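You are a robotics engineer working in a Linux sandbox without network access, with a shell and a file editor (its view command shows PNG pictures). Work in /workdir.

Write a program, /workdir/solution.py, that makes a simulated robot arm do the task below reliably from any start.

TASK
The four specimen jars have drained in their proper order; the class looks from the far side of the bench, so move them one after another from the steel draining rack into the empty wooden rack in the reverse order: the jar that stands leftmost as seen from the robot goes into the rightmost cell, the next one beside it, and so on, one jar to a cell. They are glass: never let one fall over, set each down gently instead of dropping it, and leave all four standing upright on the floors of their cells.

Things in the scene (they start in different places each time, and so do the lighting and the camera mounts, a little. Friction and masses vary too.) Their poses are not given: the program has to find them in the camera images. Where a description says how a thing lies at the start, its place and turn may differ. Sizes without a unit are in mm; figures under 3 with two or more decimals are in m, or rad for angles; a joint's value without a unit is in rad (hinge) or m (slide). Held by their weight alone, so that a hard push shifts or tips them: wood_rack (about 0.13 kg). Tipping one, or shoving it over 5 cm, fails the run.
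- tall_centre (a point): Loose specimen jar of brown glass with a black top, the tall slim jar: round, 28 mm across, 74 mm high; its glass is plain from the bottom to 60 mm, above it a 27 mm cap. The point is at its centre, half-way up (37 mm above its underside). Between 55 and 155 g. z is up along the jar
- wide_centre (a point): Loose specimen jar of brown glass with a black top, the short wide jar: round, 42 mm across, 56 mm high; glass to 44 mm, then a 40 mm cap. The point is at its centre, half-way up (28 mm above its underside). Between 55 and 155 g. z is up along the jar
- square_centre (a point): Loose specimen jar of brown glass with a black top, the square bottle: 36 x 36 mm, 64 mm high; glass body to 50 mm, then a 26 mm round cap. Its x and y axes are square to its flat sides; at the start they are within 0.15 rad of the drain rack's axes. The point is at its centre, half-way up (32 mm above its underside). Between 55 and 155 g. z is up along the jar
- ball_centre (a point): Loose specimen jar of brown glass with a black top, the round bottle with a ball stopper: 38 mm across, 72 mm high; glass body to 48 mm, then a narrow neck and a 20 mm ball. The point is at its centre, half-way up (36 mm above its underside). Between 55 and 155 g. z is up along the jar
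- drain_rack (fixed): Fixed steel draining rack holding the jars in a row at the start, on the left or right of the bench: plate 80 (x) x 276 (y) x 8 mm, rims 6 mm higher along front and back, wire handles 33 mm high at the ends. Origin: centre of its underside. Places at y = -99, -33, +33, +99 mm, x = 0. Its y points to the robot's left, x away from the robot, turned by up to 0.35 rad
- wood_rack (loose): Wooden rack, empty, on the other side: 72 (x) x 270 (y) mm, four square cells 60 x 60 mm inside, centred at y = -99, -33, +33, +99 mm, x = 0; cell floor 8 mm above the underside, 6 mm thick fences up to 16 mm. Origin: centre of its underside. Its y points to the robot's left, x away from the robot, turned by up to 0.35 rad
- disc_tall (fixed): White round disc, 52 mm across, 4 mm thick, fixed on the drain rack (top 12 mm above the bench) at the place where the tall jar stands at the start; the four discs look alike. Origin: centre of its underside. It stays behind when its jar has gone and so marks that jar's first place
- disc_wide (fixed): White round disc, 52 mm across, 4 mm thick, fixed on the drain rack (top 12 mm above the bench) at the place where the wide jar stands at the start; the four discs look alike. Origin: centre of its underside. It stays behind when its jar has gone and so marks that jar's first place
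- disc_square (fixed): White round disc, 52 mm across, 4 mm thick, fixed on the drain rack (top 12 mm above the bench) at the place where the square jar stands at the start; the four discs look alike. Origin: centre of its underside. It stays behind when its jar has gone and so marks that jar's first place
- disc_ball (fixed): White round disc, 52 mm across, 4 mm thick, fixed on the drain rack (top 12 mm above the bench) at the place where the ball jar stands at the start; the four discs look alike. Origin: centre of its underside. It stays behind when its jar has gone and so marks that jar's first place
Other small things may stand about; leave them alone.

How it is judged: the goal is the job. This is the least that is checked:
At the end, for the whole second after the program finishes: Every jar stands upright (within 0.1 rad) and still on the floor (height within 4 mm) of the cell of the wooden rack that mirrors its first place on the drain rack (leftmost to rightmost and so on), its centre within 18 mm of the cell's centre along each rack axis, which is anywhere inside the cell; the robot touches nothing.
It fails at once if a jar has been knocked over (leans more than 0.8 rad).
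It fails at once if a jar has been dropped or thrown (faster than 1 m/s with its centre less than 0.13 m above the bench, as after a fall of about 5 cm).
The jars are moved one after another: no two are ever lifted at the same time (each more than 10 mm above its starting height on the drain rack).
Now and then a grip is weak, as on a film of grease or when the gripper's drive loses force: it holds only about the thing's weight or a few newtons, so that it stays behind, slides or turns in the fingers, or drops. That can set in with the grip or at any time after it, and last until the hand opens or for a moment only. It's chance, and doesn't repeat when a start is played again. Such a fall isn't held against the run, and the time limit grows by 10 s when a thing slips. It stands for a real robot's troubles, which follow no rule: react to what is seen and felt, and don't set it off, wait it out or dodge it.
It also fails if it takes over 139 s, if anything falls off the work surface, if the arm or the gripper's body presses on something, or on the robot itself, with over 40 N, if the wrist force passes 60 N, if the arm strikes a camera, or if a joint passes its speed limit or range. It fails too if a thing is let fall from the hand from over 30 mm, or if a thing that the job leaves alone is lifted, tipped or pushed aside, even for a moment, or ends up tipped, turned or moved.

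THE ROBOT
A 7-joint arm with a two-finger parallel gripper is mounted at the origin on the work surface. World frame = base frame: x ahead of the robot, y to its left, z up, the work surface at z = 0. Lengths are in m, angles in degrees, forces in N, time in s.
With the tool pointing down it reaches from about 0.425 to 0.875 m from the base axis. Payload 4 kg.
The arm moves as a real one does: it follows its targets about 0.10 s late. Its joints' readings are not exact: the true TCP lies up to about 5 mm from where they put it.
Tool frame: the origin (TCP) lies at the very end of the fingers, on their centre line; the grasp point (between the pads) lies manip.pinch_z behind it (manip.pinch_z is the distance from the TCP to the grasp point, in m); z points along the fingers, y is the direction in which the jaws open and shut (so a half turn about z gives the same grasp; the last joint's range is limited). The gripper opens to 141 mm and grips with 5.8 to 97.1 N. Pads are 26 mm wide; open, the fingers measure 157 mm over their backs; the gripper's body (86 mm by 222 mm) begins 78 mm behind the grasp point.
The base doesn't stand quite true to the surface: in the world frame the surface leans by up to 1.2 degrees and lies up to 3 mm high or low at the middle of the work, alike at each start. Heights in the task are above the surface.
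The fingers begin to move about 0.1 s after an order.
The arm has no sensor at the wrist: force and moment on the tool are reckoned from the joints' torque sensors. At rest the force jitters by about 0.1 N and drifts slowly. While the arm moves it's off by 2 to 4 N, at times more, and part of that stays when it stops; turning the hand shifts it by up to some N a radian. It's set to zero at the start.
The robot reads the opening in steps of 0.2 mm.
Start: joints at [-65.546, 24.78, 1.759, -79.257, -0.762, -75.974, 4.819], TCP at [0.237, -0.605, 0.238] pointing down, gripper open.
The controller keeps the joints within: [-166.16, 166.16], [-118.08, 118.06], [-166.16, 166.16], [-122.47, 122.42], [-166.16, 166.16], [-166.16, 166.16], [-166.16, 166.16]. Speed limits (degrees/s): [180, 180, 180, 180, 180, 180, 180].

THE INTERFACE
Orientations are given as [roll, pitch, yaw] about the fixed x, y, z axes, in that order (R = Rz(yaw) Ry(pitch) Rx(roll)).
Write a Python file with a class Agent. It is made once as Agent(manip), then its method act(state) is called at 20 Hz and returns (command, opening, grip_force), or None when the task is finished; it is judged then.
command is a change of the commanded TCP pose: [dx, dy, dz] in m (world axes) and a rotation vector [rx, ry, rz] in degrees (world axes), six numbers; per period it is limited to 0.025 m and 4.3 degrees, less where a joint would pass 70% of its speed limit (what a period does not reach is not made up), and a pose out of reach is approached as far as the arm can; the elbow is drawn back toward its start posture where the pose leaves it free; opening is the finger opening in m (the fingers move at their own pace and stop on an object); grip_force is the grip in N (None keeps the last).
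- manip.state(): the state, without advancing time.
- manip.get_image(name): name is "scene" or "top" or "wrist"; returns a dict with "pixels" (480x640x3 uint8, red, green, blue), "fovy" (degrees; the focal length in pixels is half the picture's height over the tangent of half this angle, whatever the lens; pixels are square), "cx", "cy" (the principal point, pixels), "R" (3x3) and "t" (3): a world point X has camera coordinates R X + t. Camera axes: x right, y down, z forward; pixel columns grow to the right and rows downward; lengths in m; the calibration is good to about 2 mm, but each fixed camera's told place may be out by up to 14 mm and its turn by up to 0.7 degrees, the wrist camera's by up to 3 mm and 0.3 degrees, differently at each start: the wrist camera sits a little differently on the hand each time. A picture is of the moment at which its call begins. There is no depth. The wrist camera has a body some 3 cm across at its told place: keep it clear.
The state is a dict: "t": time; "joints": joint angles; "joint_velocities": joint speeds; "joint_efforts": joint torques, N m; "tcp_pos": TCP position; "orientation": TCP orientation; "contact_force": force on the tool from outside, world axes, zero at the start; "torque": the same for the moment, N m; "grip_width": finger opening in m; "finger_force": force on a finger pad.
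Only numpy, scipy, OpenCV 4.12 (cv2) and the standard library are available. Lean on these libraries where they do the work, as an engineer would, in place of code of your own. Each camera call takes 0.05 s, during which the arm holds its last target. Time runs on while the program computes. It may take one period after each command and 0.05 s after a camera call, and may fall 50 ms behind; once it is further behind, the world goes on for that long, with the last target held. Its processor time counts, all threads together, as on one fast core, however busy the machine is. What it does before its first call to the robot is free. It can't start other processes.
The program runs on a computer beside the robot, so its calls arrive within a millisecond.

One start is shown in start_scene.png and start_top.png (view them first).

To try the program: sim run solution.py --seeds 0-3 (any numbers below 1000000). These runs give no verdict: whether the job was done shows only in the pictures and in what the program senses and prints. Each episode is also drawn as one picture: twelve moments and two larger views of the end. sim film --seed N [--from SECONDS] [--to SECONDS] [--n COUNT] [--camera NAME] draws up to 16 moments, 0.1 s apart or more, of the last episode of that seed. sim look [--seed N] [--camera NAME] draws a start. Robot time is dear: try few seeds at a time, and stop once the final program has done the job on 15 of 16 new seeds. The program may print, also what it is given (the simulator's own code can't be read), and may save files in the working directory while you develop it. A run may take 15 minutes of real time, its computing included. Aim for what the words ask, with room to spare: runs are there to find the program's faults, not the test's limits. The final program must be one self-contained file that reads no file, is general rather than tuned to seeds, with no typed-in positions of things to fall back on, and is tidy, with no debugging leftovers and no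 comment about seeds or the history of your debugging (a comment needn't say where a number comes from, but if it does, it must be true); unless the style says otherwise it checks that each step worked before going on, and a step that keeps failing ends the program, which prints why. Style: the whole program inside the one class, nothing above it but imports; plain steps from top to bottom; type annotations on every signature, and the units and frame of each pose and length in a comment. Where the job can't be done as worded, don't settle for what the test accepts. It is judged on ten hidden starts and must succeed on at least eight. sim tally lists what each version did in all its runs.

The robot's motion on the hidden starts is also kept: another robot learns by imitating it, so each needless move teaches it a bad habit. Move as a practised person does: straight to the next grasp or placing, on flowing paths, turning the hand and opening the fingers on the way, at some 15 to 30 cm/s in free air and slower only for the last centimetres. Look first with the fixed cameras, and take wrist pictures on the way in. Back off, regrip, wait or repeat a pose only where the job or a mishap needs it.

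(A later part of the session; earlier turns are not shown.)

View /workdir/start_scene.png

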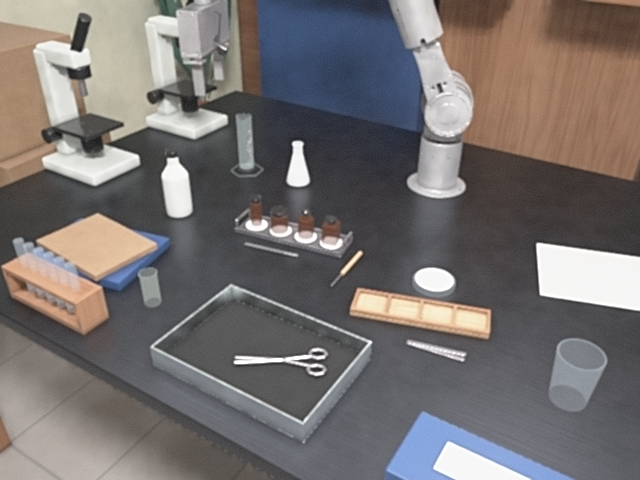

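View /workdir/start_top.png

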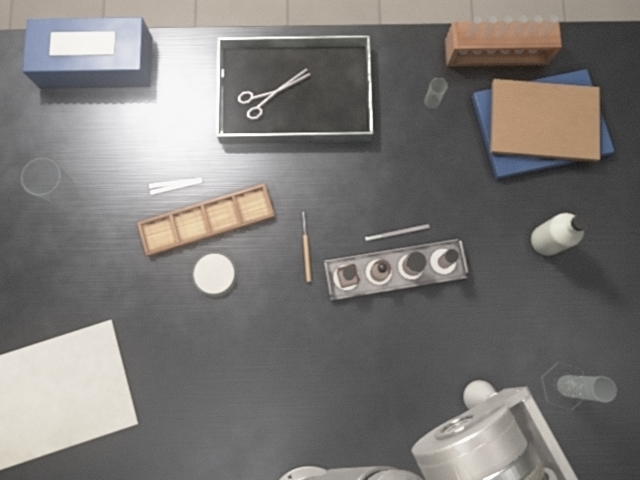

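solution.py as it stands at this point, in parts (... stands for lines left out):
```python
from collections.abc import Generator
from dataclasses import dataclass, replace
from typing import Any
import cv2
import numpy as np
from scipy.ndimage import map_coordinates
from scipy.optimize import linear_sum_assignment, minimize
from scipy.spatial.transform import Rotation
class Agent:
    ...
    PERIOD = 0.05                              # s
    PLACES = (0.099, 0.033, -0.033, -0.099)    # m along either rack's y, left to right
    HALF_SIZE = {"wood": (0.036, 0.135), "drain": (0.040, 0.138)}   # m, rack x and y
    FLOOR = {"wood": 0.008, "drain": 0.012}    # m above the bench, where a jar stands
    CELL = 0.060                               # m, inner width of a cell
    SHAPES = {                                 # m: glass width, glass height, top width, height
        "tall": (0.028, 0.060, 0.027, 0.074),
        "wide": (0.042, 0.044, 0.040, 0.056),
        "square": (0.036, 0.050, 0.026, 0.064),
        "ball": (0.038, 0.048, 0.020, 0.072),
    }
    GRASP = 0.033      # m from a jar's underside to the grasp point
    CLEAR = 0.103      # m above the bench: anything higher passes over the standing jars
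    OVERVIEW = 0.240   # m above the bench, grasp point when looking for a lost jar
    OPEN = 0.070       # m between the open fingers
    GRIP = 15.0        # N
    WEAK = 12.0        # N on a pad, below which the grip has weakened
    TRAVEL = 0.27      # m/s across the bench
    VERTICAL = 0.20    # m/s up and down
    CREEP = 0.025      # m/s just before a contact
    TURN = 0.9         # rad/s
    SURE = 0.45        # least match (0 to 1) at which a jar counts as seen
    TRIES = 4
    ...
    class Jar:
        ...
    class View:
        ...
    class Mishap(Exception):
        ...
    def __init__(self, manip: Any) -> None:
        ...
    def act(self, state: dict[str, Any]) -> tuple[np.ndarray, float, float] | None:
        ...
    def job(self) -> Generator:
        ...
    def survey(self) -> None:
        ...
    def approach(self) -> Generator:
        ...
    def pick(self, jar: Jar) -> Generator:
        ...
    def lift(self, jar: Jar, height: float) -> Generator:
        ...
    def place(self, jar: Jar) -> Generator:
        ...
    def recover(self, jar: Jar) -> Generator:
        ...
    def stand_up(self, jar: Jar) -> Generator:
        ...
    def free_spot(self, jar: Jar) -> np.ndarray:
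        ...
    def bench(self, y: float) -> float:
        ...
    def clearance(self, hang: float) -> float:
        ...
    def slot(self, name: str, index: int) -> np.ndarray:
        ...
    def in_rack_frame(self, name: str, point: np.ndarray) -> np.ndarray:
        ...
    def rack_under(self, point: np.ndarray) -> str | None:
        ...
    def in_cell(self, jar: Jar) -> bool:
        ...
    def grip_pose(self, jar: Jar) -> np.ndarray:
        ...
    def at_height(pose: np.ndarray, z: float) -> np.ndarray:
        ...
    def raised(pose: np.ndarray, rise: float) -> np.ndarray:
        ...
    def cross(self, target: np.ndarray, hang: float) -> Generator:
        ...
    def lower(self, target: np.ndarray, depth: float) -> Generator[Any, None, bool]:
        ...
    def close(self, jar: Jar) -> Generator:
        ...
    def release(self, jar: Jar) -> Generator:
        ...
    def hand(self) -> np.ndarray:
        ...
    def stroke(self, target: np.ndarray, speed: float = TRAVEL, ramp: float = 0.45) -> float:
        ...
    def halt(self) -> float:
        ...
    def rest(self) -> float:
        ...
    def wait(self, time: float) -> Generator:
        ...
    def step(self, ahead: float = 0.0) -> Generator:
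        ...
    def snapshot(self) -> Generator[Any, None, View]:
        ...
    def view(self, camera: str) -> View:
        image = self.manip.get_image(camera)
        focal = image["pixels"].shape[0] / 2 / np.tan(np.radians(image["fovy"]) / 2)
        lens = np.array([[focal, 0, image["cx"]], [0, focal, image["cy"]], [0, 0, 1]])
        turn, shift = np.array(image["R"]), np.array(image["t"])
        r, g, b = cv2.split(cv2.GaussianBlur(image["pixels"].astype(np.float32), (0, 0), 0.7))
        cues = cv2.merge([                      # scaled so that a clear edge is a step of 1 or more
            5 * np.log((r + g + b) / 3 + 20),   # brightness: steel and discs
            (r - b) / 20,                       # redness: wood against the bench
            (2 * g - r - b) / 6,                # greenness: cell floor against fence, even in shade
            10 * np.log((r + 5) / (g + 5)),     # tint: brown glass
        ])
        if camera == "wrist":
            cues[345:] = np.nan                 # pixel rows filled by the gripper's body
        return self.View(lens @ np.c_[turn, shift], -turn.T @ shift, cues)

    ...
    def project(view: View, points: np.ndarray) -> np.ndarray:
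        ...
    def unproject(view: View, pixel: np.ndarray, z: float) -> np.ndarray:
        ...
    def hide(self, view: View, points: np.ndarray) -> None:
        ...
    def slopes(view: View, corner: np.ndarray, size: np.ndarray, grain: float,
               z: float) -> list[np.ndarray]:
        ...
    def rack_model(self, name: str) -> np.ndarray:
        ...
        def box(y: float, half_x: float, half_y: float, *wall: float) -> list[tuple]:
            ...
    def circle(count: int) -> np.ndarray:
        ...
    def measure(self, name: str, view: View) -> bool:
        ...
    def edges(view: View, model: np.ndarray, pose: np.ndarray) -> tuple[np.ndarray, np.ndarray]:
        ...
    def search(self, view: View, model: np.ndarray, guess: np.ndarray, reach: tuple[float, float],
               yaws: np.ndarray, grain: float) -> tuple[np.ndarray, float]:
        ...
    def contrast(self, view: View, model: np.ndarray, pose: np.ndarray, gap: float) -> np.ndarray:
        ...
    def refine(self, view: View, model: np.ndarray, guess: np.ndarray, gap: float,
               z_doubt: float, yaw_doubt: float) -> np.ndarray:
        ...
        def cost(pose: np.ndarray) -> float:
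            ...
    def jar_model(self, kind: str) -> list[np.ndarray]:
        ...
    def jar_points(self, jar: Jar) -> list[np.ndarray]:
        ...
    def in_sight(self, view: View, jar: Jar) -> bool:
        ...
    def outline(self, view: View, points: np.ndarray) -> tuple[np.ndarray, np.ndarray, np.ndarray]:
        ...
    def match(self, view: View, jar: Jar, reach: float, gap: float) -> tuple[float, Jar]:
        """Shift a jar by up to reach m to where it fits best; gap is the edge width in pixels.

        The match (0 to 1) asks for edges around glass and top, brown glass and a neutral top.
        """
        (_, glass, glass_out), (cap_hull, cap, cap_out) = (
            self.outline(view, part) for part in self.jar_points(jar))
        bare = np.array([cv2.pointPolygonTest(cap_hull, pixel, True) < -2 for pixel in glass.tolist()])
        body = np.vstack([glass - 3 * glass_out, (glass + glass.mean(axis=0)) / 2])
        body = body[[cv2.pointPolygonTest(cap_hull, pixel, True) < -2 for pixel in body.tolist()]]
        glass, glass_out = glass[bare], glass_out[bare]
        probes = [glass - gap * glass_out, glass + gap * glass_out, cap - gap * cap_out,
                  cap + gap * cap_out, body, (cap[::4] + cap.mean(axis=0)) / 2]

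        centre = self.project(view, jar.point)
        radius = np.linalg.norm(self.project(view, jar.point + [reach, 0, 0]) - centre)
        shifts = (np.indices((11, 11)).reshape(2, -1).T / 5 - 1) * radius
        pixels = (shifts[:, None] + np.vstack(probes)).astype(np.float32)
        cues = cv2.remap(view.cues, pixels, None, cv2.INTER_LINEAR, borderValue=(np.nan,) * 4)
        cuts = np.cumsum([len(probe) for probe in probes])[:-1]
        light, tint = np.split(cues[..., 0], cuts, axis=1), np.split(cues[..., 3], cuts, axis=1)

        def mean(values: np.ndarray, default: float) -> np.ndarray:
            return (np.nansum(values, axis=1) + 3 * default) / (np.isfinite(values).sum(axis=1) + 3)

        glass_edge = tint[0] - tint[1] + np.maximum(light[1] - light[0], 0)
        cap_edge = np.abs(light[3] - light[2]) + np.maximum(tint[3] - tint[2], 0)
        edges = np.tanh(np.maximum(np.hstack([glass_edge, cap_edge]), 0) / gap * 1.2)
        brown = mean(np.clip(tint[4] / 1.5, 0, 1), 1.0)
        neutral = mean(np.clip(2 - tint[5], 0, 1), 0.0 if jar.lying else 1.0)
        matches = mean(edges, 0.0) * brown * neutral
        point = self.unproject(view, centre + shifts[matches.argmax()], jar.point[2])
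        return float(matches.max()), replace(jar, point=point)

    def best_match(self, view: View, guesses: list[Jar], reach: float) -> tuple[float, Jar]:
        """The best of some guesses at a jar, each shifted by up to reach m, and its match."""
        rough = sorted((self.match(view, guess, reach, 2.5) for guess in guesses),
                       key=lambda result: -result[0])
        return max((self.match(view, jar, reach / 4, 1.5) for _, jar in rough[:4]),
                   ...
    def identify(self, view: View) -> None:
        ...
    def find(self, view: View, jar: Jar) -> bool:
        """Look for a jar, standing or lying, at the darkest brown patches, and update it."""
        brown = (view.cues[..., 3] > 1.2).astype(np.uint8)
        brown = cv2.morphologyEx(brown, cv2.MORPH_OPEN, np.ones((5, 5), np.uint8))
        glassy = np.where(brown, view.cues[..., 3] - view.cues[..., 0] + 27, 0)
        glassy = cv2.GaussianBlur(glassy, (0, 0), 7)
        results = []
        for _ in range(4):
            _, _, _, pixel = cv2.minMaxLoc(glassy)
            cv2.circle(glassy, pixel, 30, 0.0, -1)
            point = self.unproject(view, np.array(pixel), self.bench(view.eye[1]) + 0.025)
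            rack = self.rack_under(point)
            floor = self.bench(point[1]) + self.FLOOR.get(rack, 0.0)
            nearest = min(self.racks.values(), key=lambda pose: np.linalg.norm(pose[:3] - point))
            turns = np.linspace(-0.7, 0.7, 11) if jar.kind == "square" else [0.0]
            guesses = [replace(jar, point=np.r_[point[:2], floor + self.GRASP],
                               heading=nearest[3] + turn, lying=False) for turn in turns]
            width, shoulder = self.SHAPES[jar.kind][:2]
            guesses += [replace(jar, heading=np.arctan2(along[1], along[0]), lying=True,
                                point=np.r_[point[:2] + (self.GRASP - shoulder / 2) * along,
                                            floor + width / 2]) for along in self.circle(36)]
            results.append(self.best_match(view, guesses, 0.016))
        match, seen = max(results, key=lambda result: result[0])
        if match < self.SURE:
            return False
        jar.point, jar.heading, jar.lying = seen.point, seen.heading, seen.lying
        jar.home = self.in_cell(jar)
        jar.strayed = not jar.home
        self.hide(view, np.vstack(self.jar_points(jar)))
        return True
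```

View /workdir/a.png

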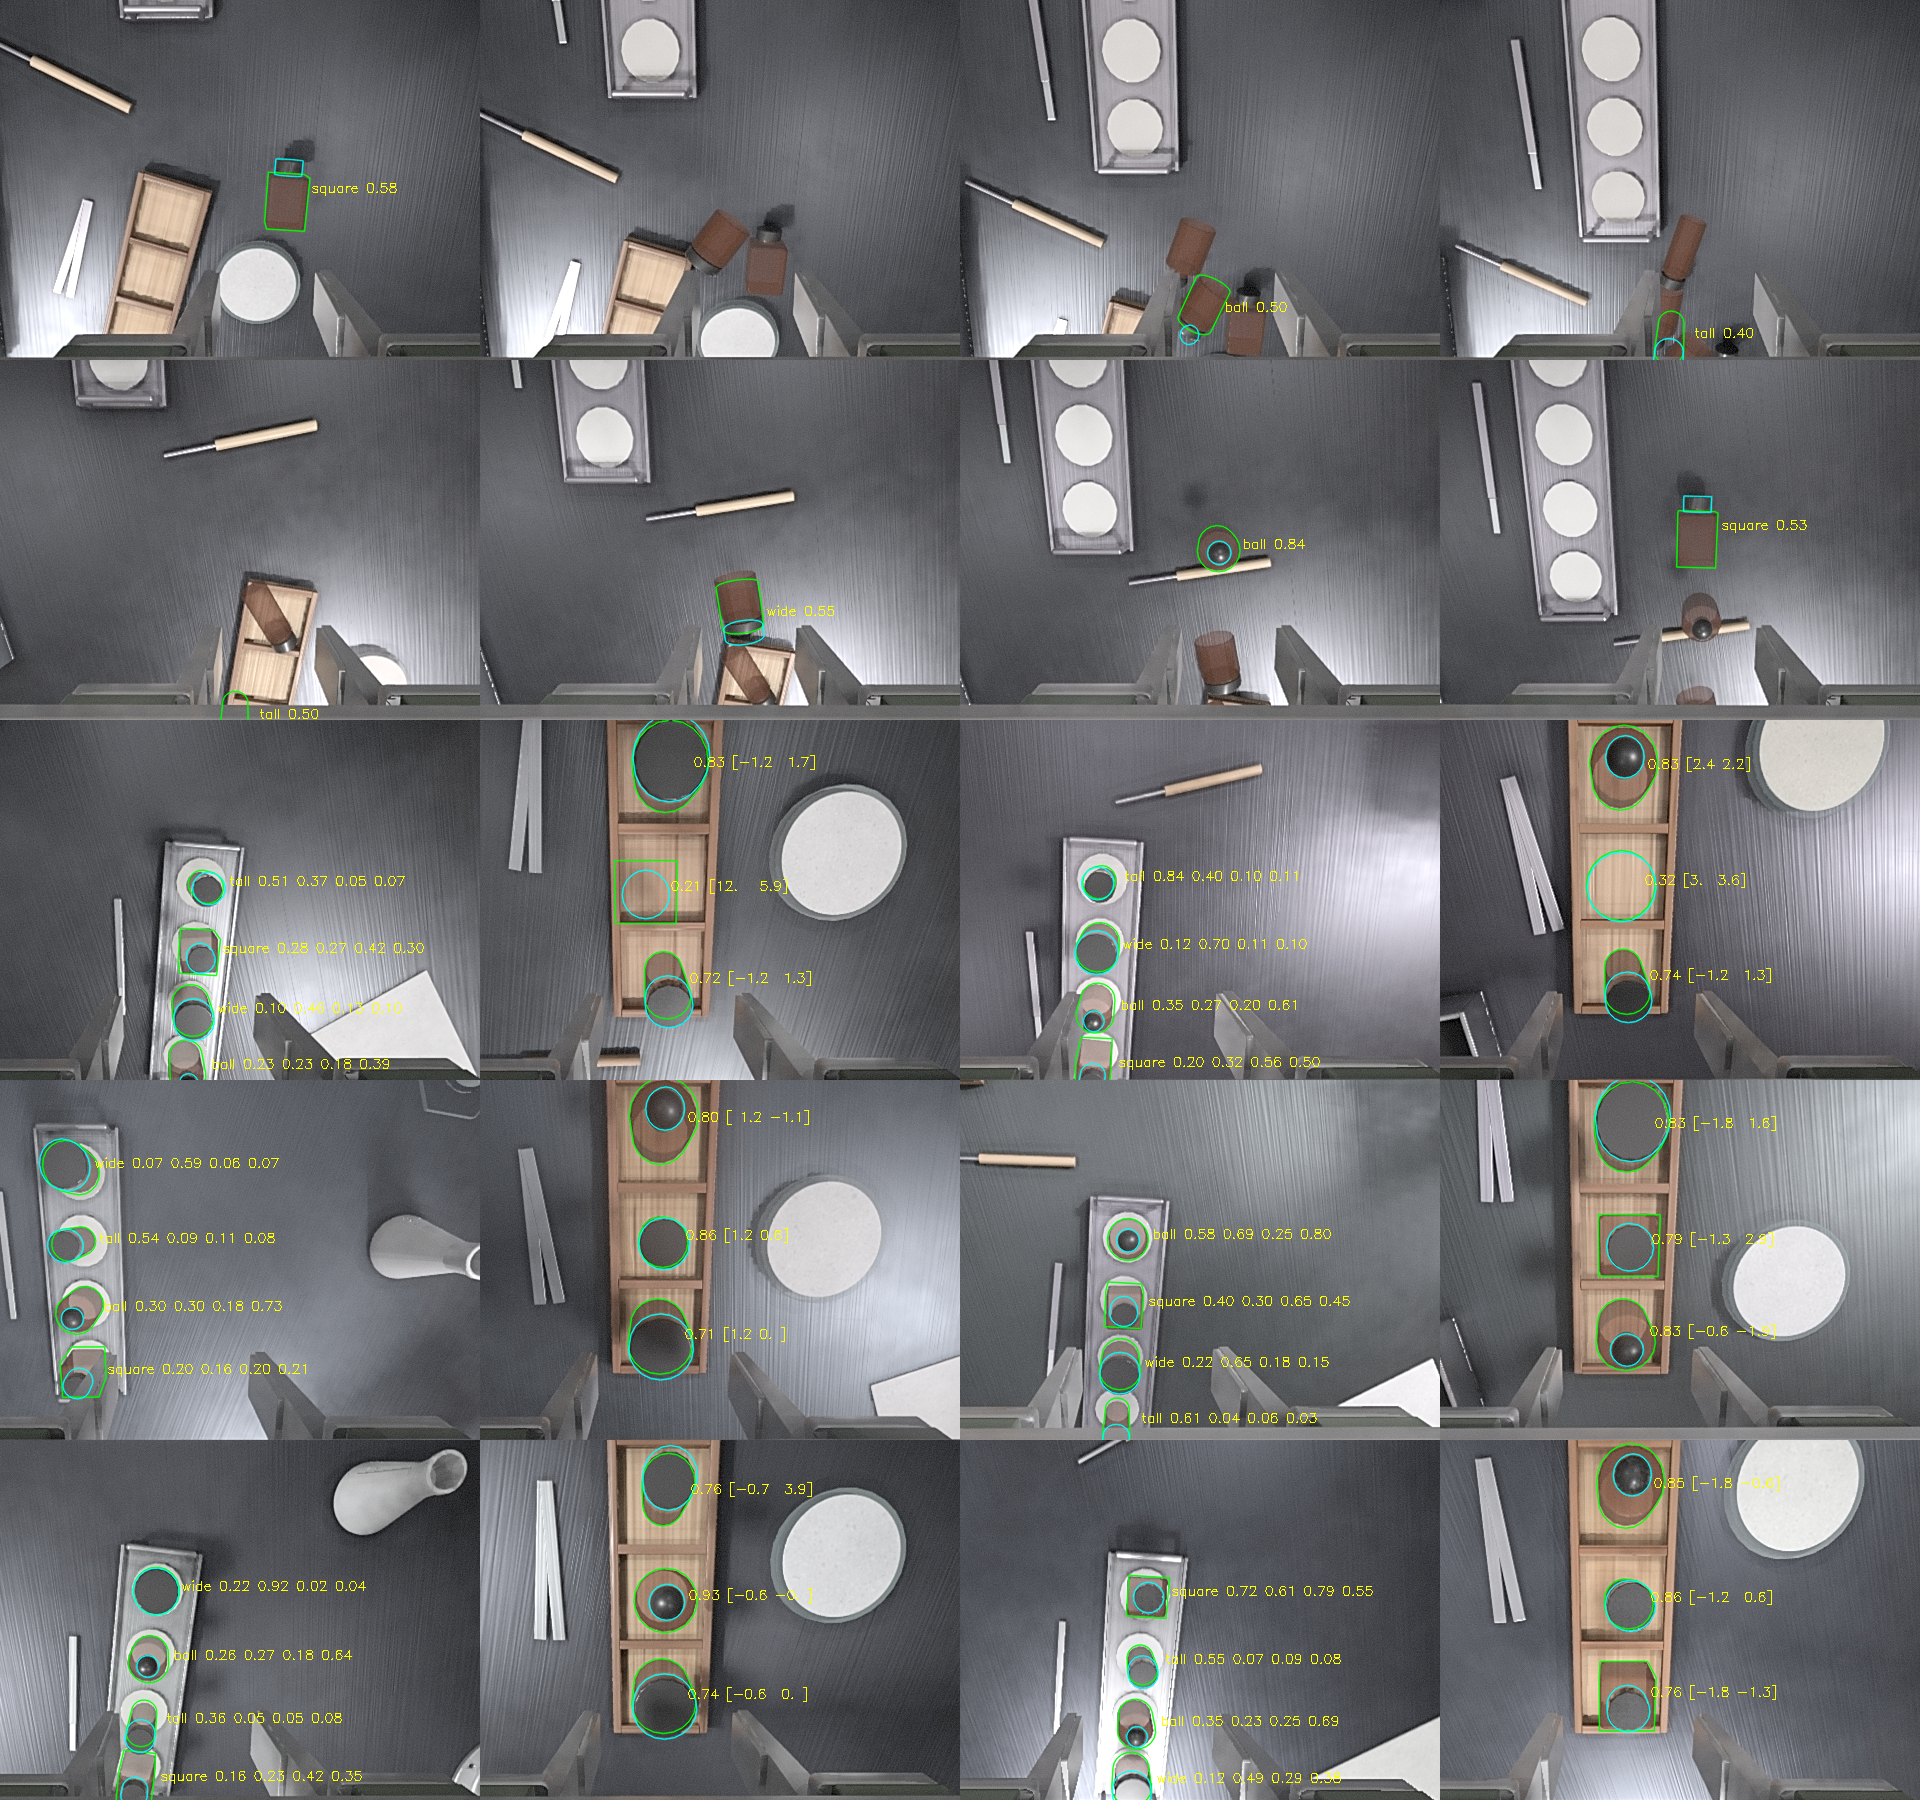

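```bash
cd /workdir; python3 - <<'E'
s=open('solution.py').read()
a=s.index("        def mean(values"); b=s.index("        point = self.unproject(view, centre + shifts")
s=s[:a]+'''        def mean(values: np.ndarray, default: float) -> np.ndarray:
            return (np.nansum(values, axis=1) + default) / (np.isfinite(values).sum(axis=1) + 1)

        glass_edge = tint[0] - tint[1] + np.maximum(light[1] - light[0], 0)
        cap_edge = np.abs(light[3] - light[2]) + np.maximum(tint[3] - tint[2], 0)
        edges = np.tanh(np.maximum(np.hstack([glass_edge, cap_edge]), 0) / gap * 1.8)
        weights = np.r_[np.ones(len(glass)), np.full(len(cap), 0.4 if jar.lying else 1.0)]
        outlined = np.nan_to_num(edges, nan=0.2) @ weights / weights.sum()
        brown = mean(np.clip(tint[4] / 0.9, 0, 1), 1.0)
        neutral = mean(np.clip(2 - 2 * redness / max(np.nanmedian(cues[..., 1]), 1.4), 0, 1), 0.5)
        matches = outlined * brown * neutral
'''.replace("2 - 2 * redness / max(np.nanmedian(cues[..., 1]), 1.4)","1.6 - 0.8 * cues[:, cuts[-1]:, 1]")+s[b:]
s=s.replace("10 * np.log((r + 5) / (g + 5)),  ","10 * np.log((r + 20) / (g + 20)),")
s=s.replace("view.cues[..., 3] > 1.2","view.cues[..., 3] > 1.0")
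open('solution.py','w').write(s)
E
python3 t4.py | cut -c1-200
```

View /workdir/a.png

```text
True
square True Agent.Jar(kind='square', cell=0, point=array([ 0.4336, -0.0292,  0.0234]), heading=np.float64(-1.5707963267948968), lying=True, strayed=True, home=False, tries=0) 0.8753579145902161 0.1534
True
wide True Agent.Jar(kind='wide', cell=0, point=array([ 0.4892, -0.0333,  0.0266]), heading=np.float64(1.0471975511965976), lying=True, strayed=True, home=False, tries=0) 0.7220623485206593 0.123796224
False
ball True Agent.Jar(kind='ball', cell=0, point=array([ 0.498 , -0.0976,  0.0256]), heading=np.float64(1.2217304763960306), lying=True, strayed=True, home=False, tries=0) 0.7644153202593399 0.136717319
False
tall True Agent.Jar(kind='tall', cell=0, point=array([ 0.4823, -0.1757,  0.0218]), heading=np.float64(-1.9198621771937632), lying=True, strayed=True, home=False, tries=0) 0.6964759171501181 0.12824463
True
tall True Agent.Jar(kind='tall', cell=0, point=array([0.4544, 0.1555, 0.0233]), heading=np.float64(-1.2217304763960313), lying=True, strayed=True, home=False, tries=0) 0.7010281676674559 0.12253236770
True
wide True Agent.Jar(kind='wide', cell=0, point=array([0.4481, 0.0982, 0.0233]), heading=np.float64(1.5707963267948966), lying=True, strayed=True, home=False, tries=0) 0.8104430101320824 0.121749162673
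False
ball True Agent.Jar(kind='ball', cell=0, point=array([ 0.4323, -0.0337,  0.0372]), heading=np.float64(-0.1448457983560889), lying=False, strayed=True, home=np.False_, tries=0) 0.8957719520919702 0.133
False
square True Agent.Jar(kind='square', cell=0, point=array([ 0.4218, -0.1148,  0.0236]), heading=np.float64(-1.7453292519943295), lying=True, strayed=True, home=False, tries=0) 0.8200145977255314 0.1561
0.013239145278930664
0.01231074333190918
0.012910604476928711
0.012130975723266602
0.011688947677612305
0.011812210083007812
```

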